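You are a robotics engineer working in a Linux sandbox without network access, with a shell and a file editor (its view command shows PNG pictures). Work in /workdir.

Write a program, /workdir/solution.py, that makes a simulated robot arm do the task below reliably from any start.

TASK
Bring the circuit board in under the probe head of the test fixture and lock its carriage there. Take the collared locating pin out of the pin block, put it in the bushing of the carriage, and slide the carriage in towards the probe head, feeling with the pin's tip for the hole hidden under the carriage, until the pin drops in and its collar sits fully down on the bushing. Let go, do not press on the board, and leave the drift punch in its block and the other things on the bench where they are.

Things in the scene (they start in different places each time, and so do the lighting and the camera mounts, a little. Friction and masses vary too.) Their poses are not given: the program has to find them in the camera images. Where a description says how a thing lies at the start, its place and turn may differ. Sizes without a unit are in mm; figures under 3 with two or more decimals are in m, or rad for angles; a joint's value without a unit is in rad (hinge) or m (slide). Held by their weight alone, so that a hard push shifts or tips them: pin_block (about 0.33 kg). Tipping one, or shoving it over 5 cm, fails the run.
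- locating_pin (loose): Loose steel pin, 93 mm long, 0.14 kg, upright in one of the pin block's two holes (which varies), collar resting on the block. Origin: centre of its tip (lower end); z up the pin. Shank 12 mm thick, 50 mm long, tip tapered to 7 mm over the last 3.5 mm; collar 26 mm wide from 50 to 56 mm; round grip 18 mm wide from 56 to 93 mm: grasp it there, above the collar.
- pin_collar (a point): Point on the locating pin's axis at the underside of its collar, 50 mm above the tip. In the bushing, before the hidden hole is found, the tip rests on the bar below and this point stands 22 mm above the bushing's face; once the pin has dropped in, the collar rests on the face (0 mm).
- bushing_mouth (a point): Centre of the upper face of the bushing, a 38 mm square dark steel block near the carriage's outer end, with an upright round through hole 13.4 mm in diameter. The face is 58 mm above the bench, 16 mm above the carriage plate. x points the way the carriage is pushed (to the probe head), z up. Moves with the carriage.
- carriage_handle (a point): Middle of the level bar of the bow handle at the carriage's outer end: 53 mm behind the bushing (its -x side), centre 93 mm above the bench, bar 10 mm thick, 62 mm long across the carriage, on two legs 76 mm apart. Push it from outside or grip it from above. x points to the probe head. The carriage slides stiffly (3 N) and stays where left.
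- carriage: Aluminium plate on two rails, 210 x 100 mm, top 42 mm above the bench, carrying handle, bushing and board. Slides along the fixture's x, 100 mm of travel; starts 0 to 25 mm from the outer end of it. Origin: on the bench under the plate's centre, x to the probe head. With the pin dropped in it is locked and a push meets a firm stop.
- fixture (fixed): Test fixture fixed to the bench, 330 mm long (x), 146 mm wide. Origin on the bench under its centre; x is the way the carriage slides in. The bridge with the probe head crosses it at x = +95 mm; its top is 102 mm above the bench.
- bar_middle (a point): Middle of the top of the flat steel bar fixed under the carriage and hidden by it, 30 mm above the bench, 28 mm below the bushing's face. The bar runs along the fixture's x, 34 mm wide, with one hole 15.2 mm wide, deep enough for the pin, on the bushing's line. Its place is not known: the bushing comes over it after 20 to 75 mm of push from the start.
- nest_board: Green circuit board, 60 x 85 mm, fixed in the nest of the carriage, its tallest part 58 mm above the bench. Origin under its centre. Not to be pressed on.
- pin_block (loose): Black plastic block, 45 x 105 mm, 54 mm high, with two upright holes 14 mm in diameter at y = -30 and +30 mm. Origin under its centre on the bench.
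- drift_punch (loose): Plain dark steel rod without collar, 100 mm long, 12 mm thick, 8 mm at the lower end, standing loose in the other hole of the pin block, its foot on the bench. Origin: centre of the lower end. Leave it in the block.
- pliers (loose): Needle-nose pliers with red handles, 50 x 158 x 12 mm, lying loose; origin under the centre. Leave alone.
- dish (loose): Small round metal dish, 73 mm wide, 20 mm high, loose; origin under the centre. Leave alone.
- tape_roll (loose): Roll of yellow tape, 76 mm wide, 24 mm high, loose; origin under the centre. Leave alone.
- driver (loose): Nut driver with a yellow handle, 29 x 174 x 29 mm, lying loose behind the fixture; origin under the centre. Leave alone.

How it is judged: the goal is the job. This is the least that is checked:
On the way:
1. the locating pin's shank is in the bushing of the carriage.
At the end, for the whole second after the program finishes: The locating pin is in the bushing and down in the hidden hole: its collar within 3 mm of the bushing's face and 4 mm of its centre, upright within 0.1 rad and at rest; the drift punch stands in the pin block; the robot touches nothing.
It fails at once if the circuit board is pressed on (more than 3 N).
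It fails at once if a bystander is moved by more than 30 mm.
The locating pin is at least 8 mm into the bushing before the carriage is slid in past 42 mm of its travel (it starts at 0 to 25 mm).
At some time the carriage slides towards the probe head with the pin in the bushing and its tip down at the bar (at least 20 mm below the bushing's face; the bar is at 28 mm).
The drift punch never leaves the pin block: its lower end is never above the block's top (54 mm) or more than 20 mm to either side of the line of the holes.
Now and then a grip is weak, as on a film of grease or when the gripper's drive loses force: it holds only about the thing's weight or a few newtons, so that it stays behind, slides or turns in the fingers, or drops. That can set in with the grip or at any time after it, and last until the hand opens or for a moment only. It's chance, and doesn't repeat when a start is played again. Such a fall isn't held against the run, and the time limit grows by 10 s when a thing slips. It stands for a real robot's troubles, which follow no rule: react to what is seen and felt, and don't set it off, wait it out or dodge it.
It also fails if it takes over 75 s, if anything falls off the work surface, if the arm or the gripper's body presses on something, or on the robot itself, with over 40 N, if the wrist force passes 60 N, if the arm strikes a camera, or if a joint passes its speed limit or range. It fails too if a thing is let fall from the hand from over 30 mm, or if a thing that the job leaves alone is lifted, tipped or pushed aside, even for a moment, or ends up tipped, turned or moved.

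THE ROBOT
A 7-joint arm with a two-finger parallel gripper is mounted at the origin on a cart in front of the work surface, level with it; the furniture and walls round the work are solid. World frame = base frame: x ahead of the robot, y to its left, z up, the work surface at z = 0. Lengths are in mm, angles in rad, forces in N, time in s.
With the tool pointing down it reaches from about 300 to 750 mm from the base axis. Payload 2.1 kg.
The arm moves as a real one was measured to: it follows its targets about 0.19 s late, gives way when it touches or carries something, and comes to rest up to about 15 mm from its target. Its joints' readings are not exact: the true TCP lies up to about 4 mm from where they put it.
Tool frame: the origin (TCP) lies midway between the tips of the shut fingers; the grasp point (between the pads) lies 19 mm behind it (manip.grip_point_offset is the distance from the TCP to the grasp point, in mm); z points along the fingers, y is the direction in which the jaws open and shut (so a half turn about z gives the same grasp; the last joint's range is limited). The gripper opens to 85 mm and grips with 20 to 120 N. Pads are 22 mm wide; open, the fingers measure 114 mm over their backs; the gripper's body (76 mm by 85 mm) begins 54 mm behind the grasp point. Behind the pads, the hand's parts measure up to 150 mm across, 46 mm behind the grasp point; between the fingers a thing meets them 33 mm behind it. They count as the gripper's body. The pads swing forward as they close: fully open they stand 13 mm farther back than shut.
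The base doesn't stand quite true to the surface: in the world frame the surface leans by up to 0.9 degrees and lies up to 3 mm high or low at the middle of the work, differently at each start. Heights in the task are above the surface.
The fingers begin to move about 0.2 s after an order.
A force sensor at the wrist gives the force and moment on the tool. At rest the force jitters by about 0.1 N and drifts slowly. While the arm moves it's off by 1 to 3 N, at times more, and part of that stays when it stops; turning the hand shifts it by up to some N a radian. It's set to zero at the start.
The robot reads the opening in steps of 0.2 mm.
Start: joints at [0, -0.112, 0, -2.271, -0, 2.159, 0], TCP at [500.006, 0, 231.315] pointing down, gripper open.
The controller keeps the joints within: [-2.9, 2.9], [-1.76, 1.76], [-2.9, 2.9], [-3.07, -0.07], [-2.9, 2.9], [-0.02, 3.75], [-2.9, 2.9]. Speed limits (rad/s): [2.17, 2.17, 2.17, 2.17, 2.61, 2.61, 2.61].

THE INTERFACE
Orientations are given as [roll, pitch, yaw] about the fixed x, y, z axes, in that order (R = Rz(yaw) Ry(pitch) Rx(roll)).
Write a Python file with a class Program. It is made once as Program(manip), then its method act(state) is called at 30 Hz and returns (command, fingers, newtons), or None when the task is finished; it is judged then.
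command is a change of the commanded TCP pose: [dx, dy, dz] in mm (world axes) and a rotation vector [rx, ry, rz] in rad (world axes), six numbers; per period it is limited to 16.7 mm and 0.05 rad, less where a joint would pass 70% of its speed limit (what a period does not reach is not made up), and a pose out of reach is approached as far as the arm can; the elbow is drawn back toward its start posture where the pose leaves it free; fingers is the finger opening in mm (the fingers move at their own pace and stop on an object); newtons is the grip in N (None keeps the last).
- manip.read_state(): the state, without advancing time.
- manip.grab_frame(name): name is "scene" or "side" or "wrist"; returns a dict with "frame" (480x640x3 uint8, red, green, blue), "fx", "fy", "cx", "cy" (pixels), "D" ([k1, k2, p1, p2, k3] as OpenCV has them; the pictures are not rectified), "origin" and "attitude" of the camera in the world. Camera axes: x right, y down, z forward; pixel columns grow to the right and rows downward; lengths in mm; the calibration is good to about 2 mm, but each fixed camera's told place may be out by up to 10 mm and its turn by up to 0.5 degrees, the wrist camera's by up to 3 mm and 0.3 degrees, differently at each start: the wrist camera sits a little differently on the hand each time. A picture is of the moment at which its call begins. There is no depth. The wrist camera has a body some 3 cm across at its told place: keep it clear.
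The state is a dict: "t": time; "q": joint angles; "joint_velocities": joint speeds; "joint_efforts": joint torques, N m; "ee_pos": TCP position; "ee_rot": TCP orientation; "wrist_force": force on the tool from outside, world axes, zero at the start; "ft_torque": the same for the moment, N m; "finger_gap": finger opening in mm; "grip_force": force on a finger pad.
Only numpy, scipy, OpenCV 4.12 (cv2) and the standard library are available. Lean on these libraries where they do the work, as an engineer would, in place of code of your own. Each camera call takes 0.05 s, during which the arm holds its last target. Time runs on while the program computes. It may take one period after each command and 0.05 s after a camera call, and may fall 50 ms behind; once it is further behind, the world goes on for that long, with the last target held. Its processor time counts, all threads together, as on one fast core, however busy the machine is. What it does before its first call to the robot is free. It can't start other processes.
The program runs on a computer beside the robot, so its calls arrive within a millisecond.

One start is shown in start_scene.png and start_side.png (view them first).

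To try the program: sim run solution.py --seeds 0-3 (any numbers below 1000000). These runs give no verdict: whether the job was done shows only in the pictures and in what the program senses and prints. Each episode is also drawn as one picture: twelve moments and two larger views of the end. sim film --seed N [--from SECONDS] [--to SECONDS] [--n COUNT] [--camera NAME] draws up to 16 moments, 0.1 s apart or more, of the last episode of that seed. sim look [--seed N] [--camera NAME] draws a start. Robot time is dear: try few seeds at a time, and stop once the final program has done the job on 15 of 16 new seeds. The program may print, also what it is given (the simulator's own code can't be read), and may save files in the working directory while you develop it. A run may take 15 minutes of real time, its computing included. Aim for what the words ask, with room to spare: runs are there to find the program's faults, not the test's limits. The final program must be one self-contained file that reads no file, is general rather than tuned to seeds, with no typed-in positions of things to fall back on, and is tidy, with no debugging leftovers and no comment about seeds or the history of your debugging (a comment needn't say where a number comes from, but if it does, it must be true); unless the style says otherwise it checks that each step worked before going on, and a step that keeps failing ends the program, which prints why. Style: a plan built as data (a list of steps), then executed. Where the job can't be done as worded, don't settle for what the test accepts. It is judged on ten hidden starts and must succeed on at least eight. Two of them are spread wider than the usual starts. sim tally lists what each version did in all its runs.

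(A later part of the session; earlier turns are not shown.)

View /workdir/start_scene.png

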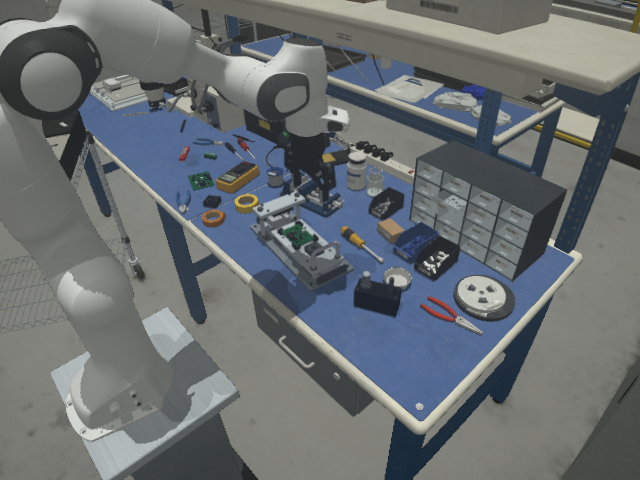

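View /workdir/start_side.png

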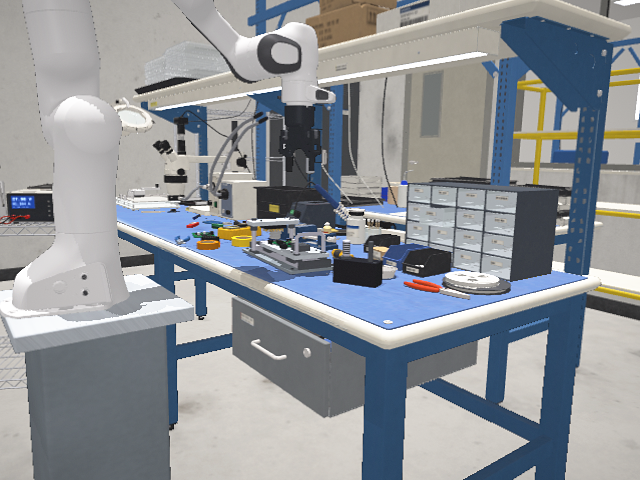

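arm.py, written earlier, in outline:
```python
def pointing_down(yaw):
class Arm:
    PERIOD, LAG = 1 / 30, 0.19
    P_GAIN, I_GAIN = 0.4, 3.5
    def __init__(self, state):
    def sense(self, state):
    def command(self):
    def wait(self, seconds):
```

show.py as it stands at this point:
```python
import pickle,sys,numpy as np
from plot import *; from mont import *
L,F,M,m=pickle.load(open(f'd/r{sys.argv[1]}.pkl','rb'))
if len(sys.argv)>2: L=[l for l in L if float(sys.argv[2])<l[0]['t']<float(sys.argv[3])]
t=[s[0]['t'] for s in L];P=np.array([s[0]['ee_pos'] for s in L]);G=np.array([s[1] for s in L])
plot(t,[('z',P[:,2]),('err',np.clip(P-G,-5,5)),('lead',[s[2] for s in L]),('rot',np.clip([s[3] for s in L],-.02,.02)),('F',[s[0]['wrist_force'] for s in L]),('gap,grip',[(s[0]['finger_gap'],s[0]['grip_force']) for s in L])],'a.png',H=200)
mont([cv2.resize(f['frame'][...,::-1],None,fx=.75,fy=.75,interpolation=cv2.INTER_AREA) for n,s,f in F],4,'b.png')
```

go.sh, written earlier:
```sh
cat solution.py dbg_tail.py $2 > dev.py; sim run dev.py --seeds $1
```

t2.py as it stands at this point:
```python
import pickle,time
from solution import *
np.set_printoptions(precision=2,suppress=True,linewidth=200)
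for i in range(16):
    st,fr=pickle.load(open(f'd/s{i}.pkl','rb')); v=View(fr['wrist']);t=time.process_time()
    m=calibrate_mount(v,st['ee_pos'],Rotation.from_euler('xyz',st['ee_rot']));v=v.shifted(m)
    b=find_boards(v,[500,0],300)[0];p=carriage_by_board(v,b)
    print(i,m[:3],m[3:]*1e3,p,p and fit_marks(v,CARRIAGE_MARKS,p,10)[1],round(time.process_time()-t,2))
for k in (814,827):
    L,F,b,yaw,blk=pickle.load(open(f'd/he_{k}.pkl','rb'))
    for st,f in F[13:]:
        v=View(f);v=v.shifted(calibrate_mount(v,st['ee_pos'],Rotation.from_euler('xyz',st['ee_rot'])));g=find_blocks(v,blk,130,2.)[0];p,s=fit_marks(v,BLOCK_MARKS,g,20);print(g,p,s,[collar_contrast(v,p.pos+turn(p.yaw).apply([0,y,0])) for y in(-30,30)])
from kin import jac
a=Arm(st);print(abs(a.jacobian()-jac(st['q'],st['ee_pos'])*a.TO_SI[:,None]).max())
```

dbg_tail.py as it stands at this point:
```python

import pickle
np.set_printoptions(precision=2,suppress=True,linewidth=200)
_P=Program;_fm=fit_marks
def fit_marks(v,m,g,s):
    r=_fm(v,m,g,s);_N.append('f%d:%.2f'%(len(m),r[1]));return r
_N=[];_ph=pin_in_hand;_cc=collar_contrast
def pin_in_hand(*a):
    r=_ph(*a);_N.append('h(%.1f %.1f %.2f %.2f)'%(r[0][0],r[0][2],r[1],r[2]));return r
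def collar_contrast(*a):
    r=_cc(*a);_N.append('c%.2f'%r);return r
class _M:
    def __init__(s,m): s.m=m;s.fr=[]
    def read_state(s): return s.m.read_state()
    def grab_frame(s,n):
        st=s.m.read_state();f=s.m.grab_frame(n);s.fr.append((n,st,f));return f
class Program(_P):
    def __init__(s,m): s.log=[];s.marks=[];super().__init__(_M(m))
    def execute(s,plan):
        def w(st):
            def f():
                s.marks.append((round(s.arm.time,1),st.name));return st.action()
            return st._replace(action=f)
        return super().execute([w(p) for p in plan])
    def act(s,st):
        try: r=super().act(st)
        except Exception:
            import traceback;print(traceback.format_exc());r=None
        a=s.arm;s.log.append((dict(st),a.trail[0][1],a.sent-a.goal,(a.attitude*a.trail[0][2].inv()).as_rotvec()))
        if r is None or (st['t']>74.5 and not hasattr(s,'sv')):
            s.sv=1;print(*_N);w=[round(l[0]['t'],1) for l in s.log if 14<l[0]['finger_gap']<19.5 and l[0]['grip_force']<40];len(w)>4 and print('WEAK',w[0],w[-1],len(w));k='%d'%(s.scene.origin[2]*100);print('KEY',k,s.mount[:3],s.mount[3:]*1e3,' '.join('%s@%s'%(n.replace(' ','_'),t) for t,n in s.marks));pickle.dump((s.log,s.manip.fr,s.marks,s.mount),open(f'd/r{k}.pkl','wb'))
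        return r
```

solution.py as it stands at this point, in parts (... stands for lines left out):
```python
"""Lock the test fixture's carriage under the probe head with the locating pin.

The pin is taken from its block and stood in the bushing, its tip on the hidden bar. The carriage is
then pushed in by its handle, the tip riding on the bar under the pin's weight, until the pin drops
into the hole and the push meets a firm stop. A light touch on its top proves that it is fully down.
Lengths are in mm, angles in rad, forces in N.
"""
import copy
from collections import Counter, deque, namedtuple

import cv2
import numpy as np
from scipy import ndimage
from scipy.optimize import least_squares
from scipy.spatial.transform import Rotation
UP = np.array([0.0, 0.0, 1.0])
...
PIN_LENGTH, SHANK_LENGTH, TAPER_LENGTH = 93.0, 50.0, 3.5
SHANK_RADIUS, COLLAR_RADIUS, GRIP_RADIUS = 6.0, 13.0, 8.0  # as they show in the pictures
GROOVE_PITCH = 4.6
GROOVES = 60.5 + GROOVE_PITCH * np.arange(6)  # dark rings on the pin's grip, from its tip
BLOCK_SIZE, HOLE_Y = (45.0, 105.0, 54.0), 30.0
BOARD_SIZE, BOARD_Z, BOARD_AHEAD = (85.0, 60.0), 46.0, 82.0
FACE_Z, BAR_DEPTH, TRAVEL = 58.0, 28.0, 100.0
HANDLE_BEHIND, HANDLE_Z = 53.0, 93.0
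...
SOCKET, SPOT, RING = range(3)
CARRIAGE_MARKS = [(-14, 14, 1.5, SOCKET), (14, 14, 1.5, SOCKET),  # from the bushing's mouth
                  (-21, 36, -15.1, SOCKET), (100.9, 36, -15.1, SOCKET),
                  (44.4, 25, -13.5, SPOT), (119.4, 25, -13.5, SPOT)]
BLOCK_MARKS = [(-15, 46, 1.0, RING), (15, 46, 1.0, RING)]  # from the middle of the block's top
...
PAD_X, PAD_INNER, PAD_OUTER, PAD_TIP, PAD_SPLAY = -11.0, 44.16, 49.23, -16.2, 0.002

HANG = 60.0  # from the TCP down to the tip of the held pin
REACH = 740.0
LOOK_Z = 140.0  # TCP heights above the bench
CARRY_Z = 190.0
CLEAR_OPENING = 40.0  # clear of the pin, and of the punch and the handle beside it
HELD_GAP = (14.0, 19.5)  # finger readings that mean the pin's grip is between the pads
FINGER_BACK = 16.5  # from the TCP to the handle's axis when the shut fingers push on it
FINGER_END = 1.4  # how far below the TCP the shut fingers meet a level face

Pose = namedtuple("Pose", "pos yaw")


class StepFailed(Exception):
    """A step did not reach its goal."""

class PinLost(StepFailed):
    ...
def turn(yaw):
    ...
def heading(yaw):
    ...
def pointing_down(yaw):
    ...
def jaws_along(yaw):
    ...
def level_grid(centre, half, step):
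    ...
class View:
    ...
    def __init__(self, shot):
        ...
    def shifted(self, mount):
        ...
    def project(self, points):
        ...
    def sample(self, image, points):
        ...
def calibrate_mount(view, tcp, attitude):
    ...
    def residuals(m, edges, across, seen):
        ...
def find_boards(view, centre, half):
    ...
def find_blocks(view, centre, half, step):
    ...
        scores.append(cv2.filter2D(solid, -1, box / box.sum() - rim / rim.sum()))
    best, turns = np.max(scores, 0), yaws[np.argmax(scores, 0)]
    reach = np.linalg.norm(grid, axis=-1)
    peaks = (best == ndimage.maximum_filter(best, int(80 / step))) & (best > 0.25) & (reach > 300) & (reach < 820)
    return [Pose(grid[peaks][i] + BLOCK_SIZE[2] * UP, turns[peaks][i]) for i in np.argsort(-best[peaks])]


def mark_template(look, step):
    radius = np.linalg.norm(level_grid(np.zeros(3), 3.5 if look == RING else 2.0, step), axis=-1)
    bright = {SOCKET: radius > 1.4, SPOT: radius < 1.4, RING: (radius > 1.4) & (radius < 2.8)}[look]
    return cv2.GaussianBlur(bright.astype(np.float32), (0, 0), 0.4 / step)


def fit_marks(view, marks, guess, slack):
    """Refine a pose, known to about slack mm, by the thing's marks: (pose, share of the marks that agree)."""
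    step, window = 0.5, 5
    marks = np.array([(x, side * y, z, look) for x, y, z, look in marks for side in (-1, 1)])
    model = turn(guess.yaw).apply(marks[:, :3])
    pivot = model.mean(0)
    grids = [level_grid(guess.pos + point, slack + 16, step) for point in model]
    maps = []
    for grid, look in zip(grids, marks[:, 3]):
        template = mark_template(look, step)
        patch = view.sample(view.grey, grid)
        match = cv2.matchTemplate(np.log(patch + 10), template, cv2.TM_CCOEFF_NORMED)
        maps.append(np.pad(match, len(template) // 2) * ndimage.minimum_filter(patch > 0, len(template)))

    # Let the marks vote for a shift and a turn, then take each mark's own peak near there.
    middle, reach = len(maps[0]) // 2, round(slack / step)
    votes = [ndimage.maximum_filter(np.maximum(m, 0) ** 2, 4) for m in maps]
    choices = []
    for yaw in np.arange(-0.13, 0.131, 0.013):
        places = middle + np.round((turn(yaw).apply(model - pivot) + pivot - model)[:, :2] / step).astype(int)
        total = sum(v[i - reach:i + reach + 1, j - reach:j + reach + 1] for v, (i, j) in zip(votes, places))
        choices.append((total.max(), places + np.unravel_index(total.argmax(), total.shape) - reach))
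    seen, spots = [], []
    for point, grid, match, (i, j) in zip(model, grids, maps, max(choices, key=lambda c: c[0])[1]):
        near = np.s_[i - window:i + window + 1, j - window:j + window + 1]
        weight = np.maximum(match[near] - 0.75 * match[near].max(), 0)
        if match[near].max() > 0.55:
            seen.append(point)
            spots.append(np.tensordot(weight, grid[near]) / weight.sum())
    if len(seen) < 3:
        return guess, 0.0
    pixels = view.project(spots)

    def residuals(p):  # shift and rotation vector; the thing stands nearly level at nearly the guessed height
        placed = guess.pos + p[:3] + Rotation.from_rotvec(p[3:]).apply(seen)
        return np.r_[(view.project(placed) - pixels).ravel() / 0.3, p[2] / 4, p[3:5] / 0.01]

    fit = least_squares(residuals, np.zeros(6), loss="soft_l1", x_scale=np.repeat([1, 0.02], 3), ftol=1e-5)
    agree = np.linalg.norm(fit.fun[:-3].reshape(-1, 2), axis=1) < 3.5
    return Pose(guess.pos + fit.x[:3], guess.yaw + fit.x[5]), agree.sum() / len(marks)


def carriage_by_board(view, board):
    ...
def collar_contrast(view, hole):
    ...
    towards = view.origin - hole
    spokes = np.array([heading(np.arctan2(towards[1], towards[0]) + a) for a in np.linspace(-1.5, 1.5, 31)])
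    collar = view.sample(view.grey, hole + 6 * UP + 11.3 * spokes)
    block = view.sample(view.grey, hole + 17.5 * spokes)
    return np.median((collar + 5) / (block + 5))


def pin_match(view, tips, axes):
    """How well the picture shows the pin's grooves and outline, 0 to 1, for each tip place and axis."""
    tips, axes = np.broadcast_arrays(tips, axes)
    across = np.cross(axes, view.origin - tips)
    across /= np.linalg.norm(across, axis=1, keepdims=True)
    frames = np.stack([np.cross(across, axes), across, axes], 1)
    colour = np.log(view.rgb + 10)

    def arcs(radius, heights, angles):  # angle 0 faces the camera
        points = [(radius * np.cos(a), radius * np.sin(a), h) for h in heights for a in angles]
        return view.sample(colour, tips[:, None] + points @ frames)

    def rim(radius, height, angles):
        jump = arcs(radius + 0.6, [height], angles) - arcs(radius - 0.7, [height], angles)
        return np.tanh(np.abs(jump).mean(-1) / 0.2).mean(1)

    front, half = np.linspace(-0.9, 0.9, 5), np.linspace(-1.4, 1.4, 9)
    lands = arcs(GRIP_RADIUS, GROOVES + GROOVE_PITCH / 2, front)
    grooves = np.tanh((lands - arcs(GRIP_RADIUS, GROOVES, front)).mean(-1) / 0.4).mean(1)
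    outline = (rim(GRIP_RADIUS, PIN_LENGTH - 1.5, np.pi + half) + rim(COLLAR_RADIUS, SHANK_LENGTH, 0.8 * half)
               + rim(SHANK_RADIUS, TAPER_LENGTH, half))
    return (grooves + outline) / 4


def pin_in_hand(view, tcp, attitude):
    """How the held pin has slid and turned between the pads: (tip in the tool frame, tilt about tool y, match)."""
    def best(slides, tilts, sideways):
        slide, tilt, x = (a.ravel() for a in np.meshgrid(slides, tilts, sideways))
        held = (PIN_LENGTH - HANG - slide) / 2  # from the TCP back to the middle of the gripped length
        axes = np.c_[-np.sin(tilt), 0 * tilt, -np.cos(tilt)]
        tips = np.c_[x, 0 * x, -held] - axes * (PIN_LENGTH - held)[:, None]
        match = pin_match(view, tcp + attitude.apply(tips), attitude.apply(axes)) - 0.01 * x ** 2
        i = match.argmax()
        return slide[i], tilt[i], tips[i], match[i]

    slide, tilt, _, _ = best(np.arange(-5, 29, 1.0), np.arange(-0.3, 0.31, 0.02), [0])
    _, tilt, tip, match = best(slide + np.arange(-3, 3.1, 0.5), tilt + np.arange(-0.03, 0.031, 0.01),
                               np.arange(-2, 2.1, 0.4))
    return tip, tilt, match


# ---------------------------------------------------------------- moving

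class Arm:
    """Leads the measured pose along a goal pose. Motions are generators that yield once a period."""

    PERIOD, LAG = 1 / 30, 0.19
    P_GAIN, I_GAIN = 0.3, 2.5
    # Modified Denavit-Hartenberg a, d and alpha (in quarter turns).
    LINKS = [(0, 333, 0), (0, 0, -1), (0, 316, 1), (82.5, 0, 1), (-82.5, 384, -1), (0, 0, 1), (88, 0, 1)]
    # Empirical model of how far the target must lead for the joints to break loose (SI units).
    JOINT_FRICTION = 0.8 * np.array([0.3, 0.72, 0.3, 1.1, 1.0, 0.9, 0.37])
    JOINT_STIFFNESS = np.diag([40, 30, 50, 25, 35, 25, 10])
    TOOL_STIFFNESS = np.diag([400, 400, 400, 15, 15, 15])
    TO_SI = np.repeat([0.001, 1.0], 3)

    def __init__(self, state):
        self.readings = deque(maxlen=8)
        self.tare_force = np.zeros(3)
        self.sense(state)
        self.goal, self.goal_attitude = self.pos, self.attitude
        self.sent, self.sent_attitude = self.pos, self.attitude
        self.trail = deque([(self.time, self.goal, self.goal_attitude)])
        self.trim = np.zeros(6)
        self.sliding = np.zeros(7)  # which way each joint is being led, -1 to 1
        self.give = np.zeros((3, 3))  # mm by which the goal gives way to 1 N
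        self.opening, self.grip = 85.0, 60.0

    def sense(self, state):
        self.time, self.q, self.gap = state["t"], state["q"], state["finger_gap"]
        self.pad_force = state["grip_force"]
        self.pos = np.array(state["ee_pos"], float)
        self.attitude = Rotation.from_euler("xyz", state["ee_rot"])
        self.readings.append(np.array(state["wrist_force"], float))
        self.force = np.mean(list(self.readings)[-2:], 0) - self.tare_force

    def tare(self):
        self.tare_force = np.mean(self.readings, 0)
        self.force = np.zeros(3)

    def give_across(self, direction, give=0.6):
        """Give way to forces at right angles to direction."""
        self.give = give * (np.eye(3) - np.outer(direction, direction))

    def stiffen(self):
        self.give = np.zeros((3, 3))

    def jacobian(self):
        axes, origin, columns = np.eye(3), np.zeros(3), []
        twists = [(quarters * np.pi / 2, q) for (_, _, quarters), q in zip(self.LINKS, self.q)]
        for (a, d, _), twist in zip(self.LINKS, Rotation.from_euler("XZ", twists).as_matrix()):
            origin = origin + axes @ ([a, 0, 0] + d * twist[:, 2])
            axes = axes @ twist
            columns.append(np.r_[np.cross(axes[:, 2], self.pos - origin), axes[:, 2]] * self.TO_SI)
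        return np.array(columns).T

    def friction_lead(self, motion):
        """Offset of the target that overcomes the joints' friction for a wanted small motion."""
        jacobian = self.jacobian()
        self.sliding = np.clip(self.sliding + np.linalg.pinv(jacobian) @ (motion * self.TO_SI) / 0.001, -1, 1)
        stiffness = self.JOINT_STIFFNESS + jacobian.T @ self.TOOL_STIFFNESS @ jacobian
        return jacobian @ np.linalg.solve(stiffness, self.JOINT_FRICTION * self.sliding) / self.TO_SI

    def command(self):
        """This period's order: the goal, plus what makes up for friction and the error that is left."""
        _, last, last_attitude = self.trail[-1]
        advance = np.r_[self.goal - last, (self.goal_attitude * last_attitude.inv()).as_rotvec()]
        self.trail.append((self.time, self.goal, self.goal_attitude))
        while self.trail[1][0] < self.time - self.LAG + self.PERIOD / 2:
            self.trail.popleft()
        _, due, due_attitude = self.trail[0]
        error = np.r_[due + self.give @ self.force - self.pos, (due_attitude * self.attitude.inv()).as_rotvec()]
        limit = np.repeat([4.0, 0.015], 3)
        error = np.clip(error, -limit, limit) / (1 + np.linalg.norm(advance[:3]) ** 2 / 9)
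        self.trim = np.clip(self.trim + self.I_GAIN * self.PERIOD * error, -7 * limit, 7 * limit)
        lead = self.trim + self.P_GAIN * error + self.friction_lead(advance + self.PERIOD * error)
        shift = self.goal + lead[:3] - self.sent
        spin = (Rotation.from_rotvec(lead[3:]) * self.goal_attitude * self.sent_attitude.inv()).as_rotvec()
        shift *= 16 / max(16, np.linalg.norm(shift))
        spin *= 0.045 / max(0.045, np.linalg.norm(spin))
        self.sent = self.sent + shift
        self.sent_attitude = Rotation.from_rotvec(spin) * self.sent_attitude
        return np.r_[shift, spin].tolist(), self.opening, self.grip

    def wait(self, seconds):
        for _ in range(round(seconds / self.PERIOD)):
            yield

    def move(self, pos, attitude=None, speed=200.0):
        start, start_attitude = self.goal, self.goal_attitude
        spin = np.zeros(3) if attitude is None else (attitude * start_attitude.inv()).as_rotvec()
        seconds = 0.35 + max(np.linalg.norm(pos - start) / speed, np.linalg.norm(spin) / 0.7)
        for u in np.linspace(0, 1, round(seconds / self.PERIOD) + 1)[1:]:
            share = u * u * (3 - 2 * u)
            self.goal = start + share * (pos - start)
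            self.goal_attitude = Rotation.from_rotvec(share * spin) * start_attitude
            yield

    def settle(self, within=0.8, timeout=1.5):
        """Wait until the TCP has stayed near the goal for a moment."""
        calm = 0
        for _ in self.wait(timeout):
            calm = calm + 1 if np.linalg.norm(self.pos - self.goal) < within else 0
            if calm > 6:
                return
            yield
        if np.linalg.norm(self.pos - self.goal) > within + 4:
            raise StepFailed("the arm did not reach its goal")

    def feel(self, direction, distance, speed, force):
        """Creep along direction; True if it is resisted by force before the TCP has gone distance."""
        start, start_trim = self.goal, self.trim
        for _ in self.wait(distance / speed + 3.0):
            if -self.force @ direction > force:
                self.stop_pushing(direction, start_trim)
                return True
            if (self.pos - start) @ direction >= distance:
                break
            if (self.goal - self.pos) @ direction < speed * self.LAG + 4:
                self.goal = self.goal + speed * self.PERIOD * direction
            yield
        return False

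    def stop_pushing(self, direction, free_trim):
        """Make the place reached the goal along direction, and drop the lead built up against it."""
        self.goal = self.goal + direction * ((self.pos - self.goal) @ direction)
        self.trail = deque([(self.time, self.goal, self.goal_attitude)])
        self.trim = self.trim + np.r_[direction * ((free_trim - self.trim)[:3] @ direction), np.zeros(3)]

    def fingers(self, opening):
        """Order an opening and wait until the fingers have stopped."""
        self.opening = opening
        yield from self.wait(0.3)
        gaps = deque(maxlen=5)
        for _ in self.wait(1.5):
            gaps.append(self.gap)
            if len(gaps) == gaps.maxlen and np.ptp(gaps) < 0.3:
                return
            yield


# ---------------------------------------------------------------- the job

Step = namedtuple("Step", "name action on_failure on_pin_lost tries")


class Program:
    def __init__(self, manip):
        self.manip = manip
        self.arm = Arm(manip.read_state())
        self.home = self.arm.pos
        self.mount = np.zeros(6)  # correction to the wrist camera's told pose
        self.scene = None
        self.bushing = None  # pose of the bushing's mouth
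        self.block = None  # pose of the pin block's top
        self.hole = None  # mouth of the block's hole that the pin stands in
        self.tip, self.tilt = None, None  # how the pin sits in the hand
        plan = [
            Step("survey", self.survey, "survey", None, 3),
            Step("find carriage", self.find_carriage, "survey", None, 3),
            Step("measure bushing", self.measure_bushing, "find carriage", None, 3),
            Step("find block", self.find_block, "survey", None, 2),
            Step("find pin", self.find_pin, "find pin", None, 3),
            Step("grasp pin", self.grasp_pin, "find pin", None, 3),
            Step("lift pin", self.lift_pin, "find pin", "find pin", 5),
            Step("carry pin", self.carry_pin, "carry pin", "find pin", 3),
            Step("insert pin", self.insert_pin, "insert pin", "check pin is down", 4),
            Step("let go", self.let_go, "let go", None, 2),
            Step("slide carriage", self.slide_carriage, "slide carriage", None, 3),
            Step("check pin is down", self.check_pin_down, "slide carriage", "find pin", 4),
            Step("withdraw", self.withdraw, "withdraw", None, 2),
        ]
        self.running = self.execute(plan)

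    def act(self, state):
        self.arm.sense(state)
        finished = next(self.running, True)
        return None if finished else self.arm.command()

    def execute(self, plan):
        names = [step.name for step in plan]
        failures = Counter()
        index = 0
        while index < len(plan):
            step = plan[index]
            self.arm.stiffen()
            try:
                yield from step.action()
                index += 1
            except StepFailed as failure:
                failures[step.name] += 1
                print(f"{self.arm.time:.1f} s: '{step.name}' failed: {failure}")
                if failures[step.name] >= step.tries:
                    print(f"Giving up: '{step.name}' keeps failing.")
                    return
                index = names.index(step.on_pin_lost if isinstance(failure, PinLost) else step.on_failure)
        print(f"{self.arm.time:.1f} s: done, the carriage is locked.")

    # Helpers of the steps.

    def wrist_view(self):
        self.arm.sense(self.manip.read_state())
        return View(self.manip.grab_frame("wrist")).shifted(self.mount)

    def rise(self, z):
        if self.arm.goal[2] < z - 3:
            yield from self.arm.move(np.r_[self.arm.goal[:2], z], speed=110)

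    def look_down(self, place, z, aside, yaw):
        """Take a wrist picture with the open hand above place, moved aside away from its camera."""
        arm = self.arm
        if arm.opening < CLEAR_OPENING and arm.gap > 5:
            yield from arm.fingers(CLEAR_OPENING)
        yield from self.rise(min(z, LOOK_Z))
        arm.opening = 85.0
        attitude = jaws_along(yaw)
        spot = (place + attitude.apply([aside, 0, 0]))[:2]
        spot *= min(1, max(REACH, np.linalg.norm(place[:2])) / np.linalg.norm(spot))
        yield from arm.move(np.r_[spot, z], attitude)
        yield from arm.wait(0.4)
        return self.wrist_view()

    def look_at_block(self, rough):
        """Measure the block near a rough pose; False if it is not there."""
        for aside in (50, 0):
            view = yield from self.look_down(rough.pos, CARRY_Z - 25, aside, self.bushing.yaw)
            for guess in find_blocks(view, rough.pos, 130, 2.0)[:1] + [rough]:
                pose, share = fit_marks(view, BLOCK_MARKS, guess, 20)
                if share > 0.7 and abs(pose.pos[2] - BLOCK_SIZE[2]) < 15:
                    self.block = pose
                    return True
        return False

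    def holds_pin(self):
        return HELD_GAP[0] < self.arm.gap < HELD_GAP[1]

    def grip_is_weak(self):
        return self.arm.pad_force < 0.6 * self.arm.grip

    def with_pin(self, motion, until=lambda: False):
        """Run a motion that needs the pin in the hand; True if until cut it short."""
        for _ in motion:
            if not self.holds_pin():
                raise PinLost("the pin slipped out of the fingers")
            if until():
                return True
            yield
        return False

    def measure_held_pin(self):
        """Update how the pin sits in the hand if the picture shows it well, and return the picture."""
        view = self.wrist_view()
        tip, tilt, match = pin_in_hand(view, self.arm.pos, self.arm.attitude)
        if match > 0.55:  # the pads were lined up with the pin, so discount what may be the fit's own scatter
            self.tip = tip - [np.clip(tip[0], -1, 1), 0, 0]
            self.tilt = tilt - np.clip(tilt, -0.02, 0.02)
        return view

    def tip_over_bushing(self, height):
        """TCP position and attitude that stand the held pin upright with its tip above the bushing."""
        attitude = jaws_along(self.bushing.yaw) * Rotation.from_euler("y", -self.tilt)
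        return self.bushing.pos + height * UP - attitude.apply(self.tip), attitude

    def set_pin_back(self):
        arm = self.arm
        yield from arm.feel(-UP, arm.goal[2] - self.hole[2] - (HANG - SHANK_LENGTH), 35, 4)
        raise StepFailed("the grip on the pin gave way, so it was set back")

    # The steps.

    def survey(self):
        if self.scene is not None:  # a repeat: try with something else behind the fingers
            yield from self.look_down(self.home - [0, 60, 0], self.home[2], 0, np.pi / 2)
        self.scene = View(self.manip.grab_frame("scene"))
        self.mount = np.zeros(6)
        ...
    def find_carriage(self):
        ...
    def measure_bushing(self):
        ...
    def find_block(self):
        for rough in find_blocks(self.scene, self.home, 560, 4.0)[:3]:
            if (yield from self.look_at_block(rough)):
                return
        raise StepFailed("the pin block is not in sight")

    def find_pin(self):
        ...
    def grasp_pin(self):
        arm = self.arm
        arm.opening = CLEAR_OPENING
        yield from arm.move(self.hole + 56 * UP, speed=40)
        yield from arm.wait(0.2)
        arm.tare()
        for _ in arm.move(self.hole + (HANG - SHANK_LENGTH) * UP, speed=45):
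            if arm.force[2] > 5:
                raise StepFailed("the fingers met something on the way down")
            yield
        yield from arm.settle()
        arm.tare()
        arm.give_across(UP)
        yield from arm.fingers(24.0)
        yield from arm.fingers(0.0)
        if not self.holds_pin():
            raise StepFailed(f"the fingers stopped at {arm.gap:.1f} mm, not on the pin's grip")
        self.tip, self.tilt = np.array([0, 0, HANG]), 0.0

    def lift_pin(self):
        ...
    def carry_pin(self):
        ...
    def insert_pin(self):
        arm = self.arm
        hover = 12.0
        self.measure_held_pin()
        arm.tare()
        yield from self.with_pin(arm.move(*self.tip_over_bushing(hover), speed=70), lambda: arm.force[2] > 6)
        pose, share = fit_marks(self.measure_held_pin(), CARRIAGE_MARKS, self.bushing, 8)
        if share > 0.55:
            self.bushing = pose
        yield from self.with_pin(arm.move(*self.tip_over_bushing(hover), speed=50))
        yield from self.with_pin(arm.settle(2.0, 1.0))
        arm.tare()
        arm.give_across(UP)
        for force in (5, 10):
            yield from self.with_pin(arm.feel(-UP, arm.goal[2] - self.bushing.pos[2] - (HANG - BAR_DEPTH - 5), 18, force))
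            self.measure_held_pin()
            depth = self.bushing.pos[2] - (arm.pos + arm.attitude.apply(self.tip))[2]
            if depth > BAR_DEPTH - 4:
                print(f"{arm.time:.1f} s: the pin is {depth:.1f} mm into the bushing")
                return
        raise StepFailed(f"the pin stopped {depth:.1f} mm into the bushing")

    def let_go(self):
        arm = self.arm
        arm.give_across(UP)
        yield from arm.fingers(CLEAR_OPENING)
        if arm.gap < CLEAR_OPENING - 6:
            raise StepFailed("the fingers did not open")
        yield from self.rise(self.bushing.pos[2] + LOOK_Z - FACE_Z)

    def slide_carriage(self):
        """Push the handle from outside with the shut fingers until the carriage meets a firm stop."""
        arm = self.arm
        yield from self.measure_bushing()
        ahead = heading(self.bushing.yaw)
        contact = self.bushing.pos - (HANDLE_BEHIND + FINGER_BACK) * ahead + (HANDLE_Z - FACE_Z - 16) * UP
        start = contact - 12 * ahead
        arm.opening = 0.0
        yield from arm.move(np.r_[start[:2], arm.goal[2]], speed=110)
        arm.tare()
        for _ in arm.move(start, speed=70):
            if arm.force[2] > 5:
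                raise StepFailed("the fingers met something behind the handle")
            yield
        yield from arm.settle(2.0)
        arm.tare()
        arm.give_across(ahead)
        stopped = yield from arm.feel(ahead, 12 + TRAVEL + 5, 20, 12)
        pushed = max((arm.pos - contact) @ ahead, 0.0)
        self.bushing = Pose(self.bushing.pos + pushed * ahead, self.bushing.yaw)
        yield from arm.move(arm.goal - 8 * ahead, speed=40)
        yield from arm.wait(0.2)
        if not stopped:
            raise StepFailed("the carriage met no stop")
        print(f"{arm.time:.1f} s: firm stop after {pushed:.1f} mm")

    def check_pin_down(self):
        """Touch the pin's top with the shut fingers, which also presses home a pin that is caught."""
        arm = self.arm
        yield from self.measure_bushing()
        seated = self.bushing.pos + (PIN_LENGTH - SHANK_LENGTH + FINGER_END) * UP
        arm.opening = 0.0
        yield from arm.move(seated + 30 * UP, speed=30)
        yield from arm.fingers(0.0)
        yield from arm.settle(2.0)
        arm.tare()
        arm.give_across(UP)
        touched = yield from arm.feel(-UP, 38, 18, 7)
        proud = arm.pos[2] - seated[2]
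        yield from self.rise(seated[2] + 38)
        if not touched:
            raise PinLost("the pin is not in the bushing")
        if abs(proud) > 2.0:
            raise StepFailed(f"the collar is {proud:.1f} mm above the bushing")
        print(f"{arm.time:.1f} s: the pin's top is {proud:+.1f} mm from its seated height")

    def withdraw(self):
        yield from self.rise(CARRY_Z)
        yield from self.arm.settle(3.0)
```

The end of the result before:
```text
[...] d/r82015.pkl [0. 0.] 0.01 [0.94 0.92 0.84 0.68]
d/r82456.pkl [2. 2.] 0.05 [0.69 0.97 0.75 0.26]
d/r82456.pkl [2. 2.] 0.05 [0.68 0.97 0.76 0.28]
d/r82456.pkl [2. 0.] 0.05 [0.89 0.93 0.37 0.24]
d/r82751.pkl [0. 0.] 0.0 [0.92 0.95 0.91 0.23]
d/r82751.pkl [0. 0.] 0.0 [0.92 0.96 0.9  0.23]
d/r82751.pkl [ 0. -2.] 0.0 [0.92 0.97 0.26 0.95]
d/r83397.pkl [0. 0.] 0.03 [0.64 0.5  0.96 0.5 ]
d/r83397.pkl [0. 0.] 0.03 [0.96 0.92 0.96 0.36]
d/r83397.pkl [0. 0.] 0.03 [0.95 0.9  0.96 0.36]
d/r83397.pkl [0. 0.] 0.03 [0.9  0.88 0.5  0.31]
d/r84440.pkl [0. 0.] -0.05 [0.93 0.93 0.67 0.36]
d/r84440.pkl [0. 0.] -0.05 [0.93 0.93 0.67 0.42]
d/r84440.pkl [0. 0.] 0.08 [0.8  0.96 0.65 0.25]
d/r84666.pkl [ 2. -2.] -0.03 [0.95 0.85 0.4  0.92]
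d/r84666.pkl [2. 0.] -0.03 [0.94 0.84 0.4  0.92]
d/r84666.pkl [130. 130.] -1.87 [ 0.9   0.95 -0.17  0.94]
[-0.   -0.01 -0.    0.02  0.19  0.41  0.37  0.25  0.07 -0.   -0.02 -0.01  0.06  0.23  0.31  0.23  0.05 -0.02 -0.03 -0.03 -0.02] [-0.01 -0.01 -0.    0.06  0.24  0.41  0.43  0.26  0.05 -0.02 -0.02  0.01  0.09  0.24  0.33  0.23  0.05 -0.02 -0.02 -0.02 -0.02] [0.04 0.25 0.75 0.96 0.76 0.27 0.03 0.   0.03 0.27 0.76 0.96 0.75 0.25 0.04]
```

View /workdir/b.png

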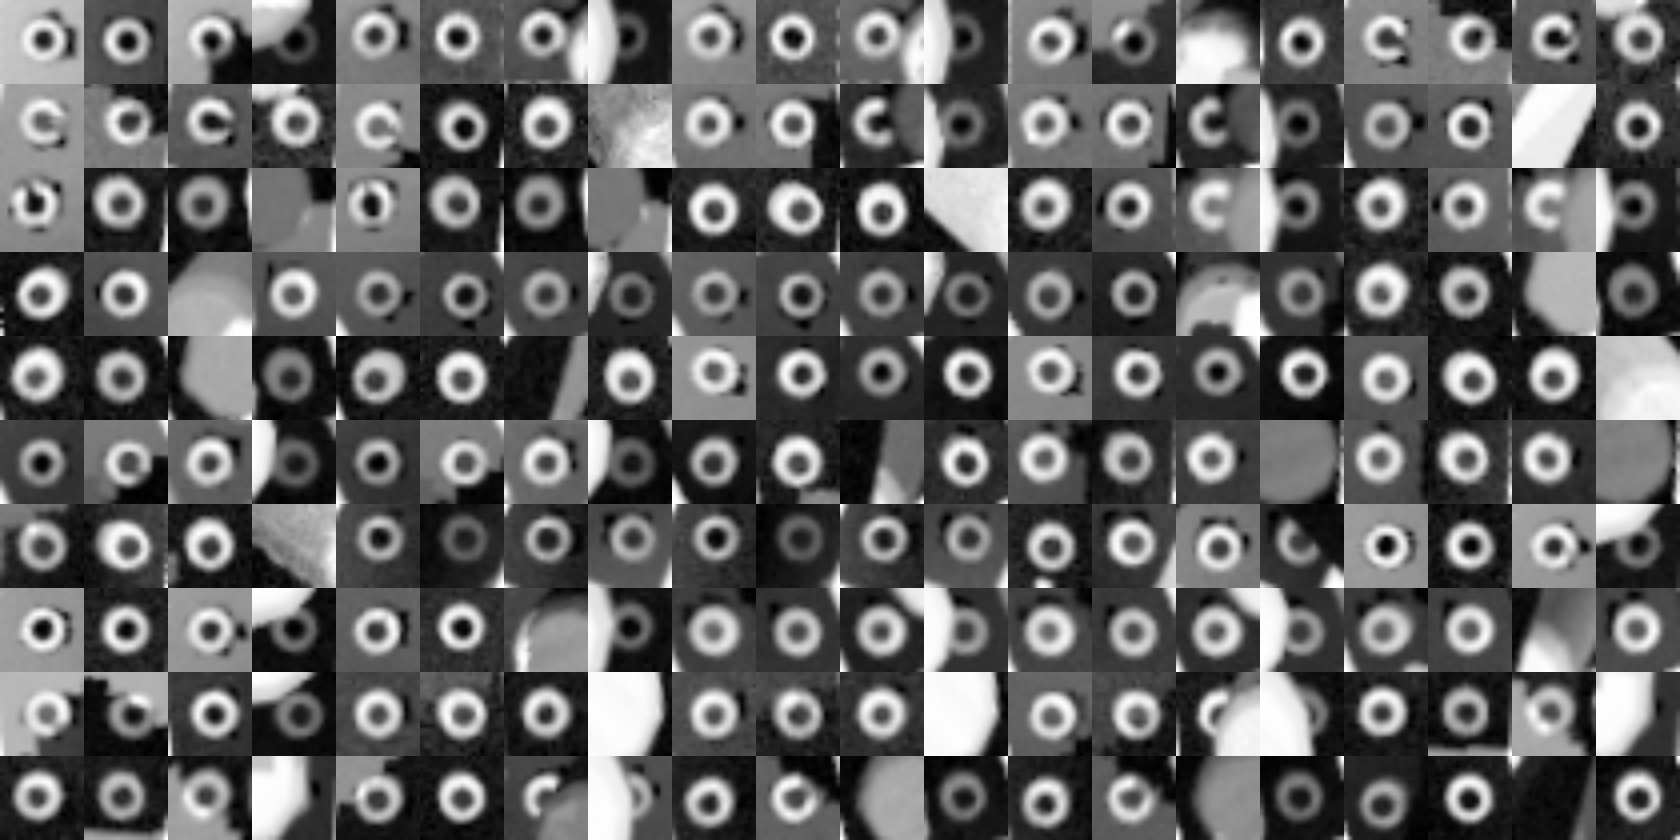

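```bash
cd /workdir; python3 - <<'E'
s=open('solution.py').read()
def rep(a,b):
    global s
    assert a in s,a
    s=s.replace(a,b)
rep('''        match = cv2.matchTemplate(np.log(patch + 10), template, cv2.TM_CCOEFF_NORMED)
''','''        shade = np.log(patch + 10)
        if look == RING:  # keep only thin bright shapes, not the pin's top or a shadow's edge beside them
            shade = cv2.morphologyEx(shade, cv2.MORPH_TOPHAT, cv2.getStructuringElement(cv2.MORPH_ELLIPSE, (7, 7)))
        match = cv2.matchTemplate(shade, template, cv2.TM_CCOEFF_NORMED)
''')
rep('''def mark_template(''','''def over_bench(view, point):
    """Whether the spot under point lies within the outline of the bench's blue top in the picture."""
    red, _, blue = np.moveaxis(view.rgb, -1, 0)
    bluish = blue > 1.2 * red + 5
    mask = (bluish & (blue > 0.7 * np.percentile(blue[bluish], 80))).astype(np.uint8)
    contours = cv2.findContours(mask, cv2.RETR_EXTERNAL, cv2.CHAIN_APPROX_SIMPLE)[0]
    outline = cv2.convexHull(max(contours, key=cv2.contourArea))
    return cv2.pointPolygonTest(outline, view.project(point * [1, 1, 0]).tolist(), False) >= 0


def mark_template(''')
rep('''        for rough in find_blocks(self.scene, self.home, 560, 4.0)[:3]:
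''','''        boxes = find_blocks(self.scene, self.home, 560, 4.0)
        for rough in sorted(boxes, key=lambda box: not over_bench(self.scene, box.pos))[:3]:
''')
rep('130, 2.0)[:1] + [rough]','130, 2.0)[:2] + [rough]')
rep('for aside in (50, 0):','for aside in (55, 0):')
rep('FINGER_END = 1.4  # how far below the TCP the shut fingers meet a level face\n','')
rep('FINGER_BACK = 16.5  # from the TCP to the handle\'s axis when the shut fingers push on it\n','''FINGER_BACK = 16.5  # from the TCP to the handle's axis when the shut fingers push on it
OVERRUN = 3.5  # the play of the dropped pin lets the carriage stop about this far past the hole
''')
rep('def pin_match(view, tips, axes):','def pin_match(view, tips, axes, tip_shows):')
a=s.index('    grooves = np.tanh');b=s.index('def pin_in_hand')
s=s[:a]+'''    parts = [np.tanh((lands - arcs(GRIP_RADIUS, GROOVES, front)).mean(-1) / 0.4).mean(1),
             rim(GRIP_RADIUS, PIN_LENGTH - 1.5, np.pi + half), rim(COLLAR_RADIUS, SHANK_LENGTH, 0.8 * half)]
    if tip_shows:
        parts.append(rim(SHANK_RADIUS, TAPER_LENGTH, half))
    return np.mean(parts, 0)


'''+s[b:]
rep('def pin_in_hand(view, tcp, attitude):','def pin_in_hand(view, tcp, attitude, tip_shows):')
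rep('attitude.apply(axes)) -','attitude.apply(axes), tip_shows) -')
rep('def measure_held_pin(self):','def measure_held_pin(self, tip_shows=True):')
rep('pin_in_hand(view, self.arm.pos, self.arm.attitude)','pin_in_hand(view, self.arm.pos, self.arm.attitude, tip_shows)')
rep('''            yield from self.with_pin(arm.feel(-UP, arm.goal[2] - self.bushing.pos[2] - (HANG - BAR_DEPTH - 5), 18, force))
            self.measure_held_pin()
''','''            lowest = self.bushing.pos[2] - BAR_DEPTH + HANG - 5
            yield from self.with_pin(arm.feel(-UP, arm.goal[2] - lowest, 18, force))
            self.measure_held_pin(tip_shows=False)
''')
rep('''mm into the bushing")
                return
''','''mm into the bushing")
                self.pin_on_bar = True
                return
''')
rep('''        plan = [''','''        self.pin_on_bar = False
        plan = [''')
rep('''"insert pin", "check pin is down", 4),
            Step("let go", self.let_go, "let go", None, 2),
            Step("slide carriage", self.slide_carriage, "slide carriage", None, 3),
            Step("check pin is down", self.check_pin_down, "slide carriage", "find pin", 4),
''','''"insert pin", "check pin is in", 4),
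            Step("let go", self.let_go, "let go", None, 2),
            Step("check pin is in", self.check_pin_in, "check pin is in", "find pin", 2),
            Step("slide carriage", self.slide_carriage, "slide carriage", None, 3),
            Step("seat pin", self.seat_pin, "slide carriage", None, 3),
            Step("let go again", self.let_go, "let go again", None, 2),
            Step("check pin is down", self.check_pin_down, "seat pin", "slide carriage", 2),
''')
rep('''        arm.tare()
        for _ in arm.move(self.hole + (HANG - SHANK_LENGTH) * UP, speed=45):
            if arm.force[2] > 5:
                raise StepFailed("the fingers met something on the way down")
            yield
''','''        yield from self.lower(self.hole + (HANG - SHANK_LENGTH) * UP, 45)
''')
rep('''        arm.tare()
        for _ in arm.move(start, speed=70):
            if arm.force[2] > 5:
                raise StepFailed("the fingers met something behind the handle")
            yield
''','''        yield from self.lower(start, 70)
''')
rep('''    def look_down(''','''    def lower(self, pos, speed):
        """Go down through what should be free space."""
        self.arm.tare()
        for _ in self.arm.move(pos, speed=speed):
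            if self.arm.force[2] > 6:
                raise StepFailed("the fingers met something on the way down")
            yield

    def look_down(''')
rep('''    # The steps.
''','''    def touch_pin(self, expected):
        """The collar's height above the bushing, by a light press of the shut fingers on the pin's top."""
        arm = self.arm
        seated = self.bushing.pos + (PIN_LENGTH - SHANK_LENGTH) * UP
        arm.opening = 0.0
        yield from arm.move(np.r_[seated[:2], arm.goal[2]], jaws_along(self.bushing.yaw))
        yield from arm.fingers(0.0)
        arm.tare()
        arm.give_across(UP)
        touched = yield from arm.feel(-UP, arm.goal[2] - seated[2] - expected + 30, 20, 7)
        height = arm.pos[2] - seated[2]
        yield from self.rise(self.bushing.pos[2] + LOOK_Z - FACE_Z)
        if not touched or height < -4:
            raise PinLost("the pin is not in the bushing")
        return height

    # The steps.
'''.replace(', expected','').replace(' - expected + 30',' + 6'))
a=s.index('    def check_pin_down');b=s.index('    def withdraw')
s=s[:a]+'''    def seat_pin(self):
        """The stop leaves the pin leaning on its collar's edge: stand it upright, ease it back and press it down."""
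        arm = self.arm
        yield from self.measure_bushing()
        ahead = heading(self.bushing.yaw)
        arm.opening = CLEAR_OPENING
        yield from arm.move(np.r_[self.bushing.pos[:2], arm.goal[2] - 8], speed=40)
        for collar in (0.0, SHANK_LENGTH - BAR_DEPTH):  # dropped in, or else caught at the hole's rim
            yield from self.lower(self.bushing.pos + 2 * ahead + (collar + 16) * UP, 55)
            yield from arm.settle(1.2)
            arm.tare()
            arm.give_across(UP)
            yield from arm.fingers(0.0)
            if self.holds_pin():
                break
            yield from arm.fingers(CLEAR_OPENING)
        else:
            raise StepFailed("the fingers did not find the pin's grip")
        arm.give_across(ahead)
        self.bushing = Pose(self.bushing.pos - self.overrun * ahead, self.bushing.yaw)
        self.overrun = 0.0
        yield from arm.move(np.r_[self.bushing.pos[:2], arm.goal[2]], speed=10)
        yield from arm.settle(0.7)
        arm.give_across(UP)
        yield from arm.feel(-UP, collar + 5, 15, 5)

    def check_pin_down(self):
        height = yield from self.touch_pin()
        if height > 4.0:
            raise PinLost(f"the pin has not dropped in: its collar is {height:.1f} mm above the bushing")
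        if height > 1.0:
            raise StepFailed(f"the collar is still {height:.1f} mm above the bushing")
        print(f"{self.arm.time:.1f} s: the pin's top is {height:+.1f} mm from its seated height")

'''+s[b:]
rep('''    def slide_carriage(''','''    def check_pin_in(self):
        """If the pin left the fingers before its tip was felt on the bar, make sure that it fell into place."""
        if not self.pin_on_bar:
            yield from self.measure_bushing()
            height = yield from self.touch_pin()
            if height > SHANK_LENGTH - BAR_DEPTH + 4:
                raise StepFailed(f"the pin is stuck with its collar {height:.1f} mm above the bushing")

    def slide_carriage(''')
rep('''        self.pin_on_bar = False
''','''        self.pin_on_bar = False
        self.overrun = 0.0  # how far the carriage is still to be eased back
''')
rep('''        print(f"{arm.time:.1f} s: firm''','''        self.overrun = OVERRUN
        print(f"{arm.time:.1f} s: firm''')
rep('''meets a firm stop. A light touch on its top proves that it is fully down.
''','''meets a firm stop. The pin is then stood upright and pressed home, and a
light touch on its top checks that the collar is fully down.
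''')
open('solution.py','w').write(s)
E
cat > t7.py <<'E'
import pickle,glob
from solution import *
np.set_printoptions(precision=2,suppress=True,linewidth=200)
R=[]
for v,p,sc in pickle.load(open('d/blk.pkl','rb')):
    q,s=fit_marks(v,BLOCK_MARKS,Pose(np.r_[p.pos[:2]+[5,-4],54],p.yaw+.06),20);R.append(np.r_[s,q.pos-p.pos,fit_marks(v,BLOCK_MARKS,Pose(p.pos+[70,30,0],p.yaw),20)[1]])
R=np.array(R);print(R[:,0],abs(R[:,1:]).max(0),R[:,4])
for i in range(16):
    st,fr=pickle.load(open(f'd/s{i}.pkl','rb'));v=View(fr['scene']);print(i,[(b.pos[:2].round().tolist(),over_bench(v,b.pos)) for b in find_blocks(v,st['ee_pos'],560,4.)[:4]])
E
python3 t7.py; sed -i "s/14<l\[0\]\['finger_gap'\]<19.5 and l\[0\]\['grip_force'\]<40\];len(w)>4/14<l[0]['finger_gap']<19.5 and 3<l[0]['grip_force']<40];len(w)>3/" dbg_tail.py; sh go.sh 8-9; python3 show.py 83397 26 50
```

View /workdir/a.png

```text
[1.   1.   1.   0.75 1.   1.   0.75 1.   1.   0.75 0.75 0.75 0.75 1.   1.   0.75 1.   1.   0.75 0.75 0.75 0.75 1.   1.   0.75 1.   1.   0.75 0.75 0.75 0.75 1.   1.   1.   1.   1.   0.75 1.   1.
 0.75 1.   0.75 0.75 0.75 0.75 0.75 0.75 0.75 0.75 0.  ] [5. 4. 6. 0.] [0. 0. 0. 0. 0. 0. 0. 0. 0. 0. 0. 0. 0. 0. 0. 0. 0. 0. 0. 0. 0. 0. 0. 0. 0. 0. 0. 0. 0. 0. 0. 0. 0. 0. 0. 0. 0. 0. 0. 0. 0. 0. 0. 0. 0. 0. 0. 0. 0. 0.]
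0 [([596.0, -352.0], True), ([268.0, -496.0], False), ([616.0, -524.0], False), ([288.0, 372.0], False)]
1 [([616.0, -200.0], True), ([288.0, 356.0], False), ([284.0, -484.0], False), ([256.0, 252.0], False)]
2 [([444.0, -400.0], False), ([260.0, -492.0], False), ([548.0, -524.0], False), ([280.0, 372.0], False)]
3 [([428.0, -276.0], True), ([560.0, -524.0], False), ([276.0, 340.0], False), ([276.0, -488.0], False)]
4 [([524.0, -384.0], True), ([276.0, -484.0], False), ([568.0, -516.0], False), ([280.0, 372.0], False)]
5 [([460.0, -276.0], True), ([280.0, 356.0], False), ([260.0, 292.0], False), ([296.0, -312.0], False)]
6 [([464.0, -328.0], True), ([292.0, 384.0], False), ([264.0, 288.0], False), ([292.0, -476.0], False)]
7 [([476.0, -340.0], True), ([280.0, 368.0], False), ([252.0, 284.0], False), ([536.0, -528.0], False)]
8 [([456.0, -324.0], True), ([288.0, -484.0], False), ([252.0, 252.0], False), ([292.0, 372.0], False)]
9 [([276.0, -476.0], False), ([600.0, -360.0], True), ([284.0, 392.0], False), ([260.0, 312.0], False)]
10 [([448.0, -344.0], True), ([276.0, -480.0], False), ([504.0, 60.0], True)]
11 [([424.0, -244.0], False), ([264.0, -488.0], False), ([268.0, 356.0], False), ([228.0, 236.0], False)]
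12 [([568.0, -412.0], True), ([280.0, -492.0], False), ([260.0, 260.0], False), ([300.0, -312.0], False)]
13 [([504.0, -296.0], True), ([272.0, -488.0], False), ([556.0, -524.0], False), ([288.0, 372.0], False)]
14 [([620.0, -204.0], True)]
15 [([432.0, -356.0], True), ([264.0, -492.0], False), ([288.0, 384.0], False), ([252.0, 276.0], False)]
seed 8: ran (57.55 s, 0.23 s of it while the program computed)
  peaks (forces smoothed over 0.04 s; joint_speed as a share of its limit): {'wrist_N': 13.01, 'joint_speed': 0.23}
  printed:
    19.2 s: the pin is 27.5 mm into the bushing
    29.6 s: firm stop after 37.6 mm
    43.4 s: 'check pin is down' failed: the collar is still 1.8 mm above the bushing
    56.2 s: 'check pin is down' failed: the collar is still 1.6 mm above the bushing
    Giving up: 'check pin is down' keeps failing.
    f6:1.00 f6:0.33 f6:1.00 f2:1.00 c0.96 c1.94 f2:0.00 c1.94 c2.12 h(0.4 60.0 0.00 0.85) h(-0.4 58.5 0.00 0.83) h(1.2 60.0 0.01 0.76) h(0.0 59.5 0.00 0.86) f6:1.00 h(0.4 60.0 0.00 0.78) f6:0.92 f6:0.92 f6:0.92
    WEAK 35.2 51.0 85
    KEY 83397 [-0.51 -0.57  1.62] [-1.04 -1.74 -3.41] survey@0.0 find_carriage@0.1 measure_bushing@0.2 find_block@1.6 find_pin@4.4 grasp_pin@5.6 lift_pin@10.3 carry_pin@13.0 insert_pin@14.9 let_go@19.2 check_pin_is_in@20.6 slide_carriage@20.6 seat_pin@29.6 let_go_again@38.1 check_pin_is_down@39.6 seat_pin@43.4 let_go_again@50.8 check_pin_is_down@52.4
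seed 9: ran (60.42 s, 0.2 s of it while the program computed)
  peaks (forces smoothed over 0.04 s; joint_speed as a share of its limit): {'wrist_N': 12.71, 'joint_speed': 0.3}
  printed:
    20.6 s: the pin is 28.4 mm into the bushing
    32.0 s: firm stop after 57.5 mm
    46.9 s: 'check pin is down' failed: the collar is still 1.5 mm above the bushing
    59.1 s: 'check pin is down' failed: the collar is still 1.5 mm above the bushing
    Giving up: 'check pin is down' keeps failing.
    f6:1.00 f6:0.33 f6:1.00 f2:1.00 c1.40 c0.99 f2:1.00 c1.41 c1.57 h(-1.6 58.0 -0.01 0.83) h(-1.5 59.5 -0.02 0.78) h(-1.9 58.5 -0.02 0.75) h(-1.9 59.0 -0.02 0.72) f6:0.92 h(-1.2 58.5 -0.01 0.72) f6:0.92 f6:0.75 f6:0.75
    WEAK 38.2 51.0 99
    KEY 82015 [-2.99 -0.39  2.21] [-5.   -0.08 -2.02] survey@0.0 find_carriage@0.1 measure_bushing@0.2 find_block@1.6 find_pin@4.8 grasp_pin@6.0 lift_pin@10.7 carry_pin@13.4 insert_pin@15.9 let_go@20.6 check_pin_is_in@22.1 slide_carriage@22.1 seat_pin@32.0 let_go_again@41.4 check_pin_is_down@43.0 seat_pin@46.9 let_go_again@53.6 check_pin_is_down@55.1
seed 8 drawn, picture: /workdir/pics/film_38_8.png
seed 9 drawn, picture: /workdir/pics/film_38_9.png
2 run
```

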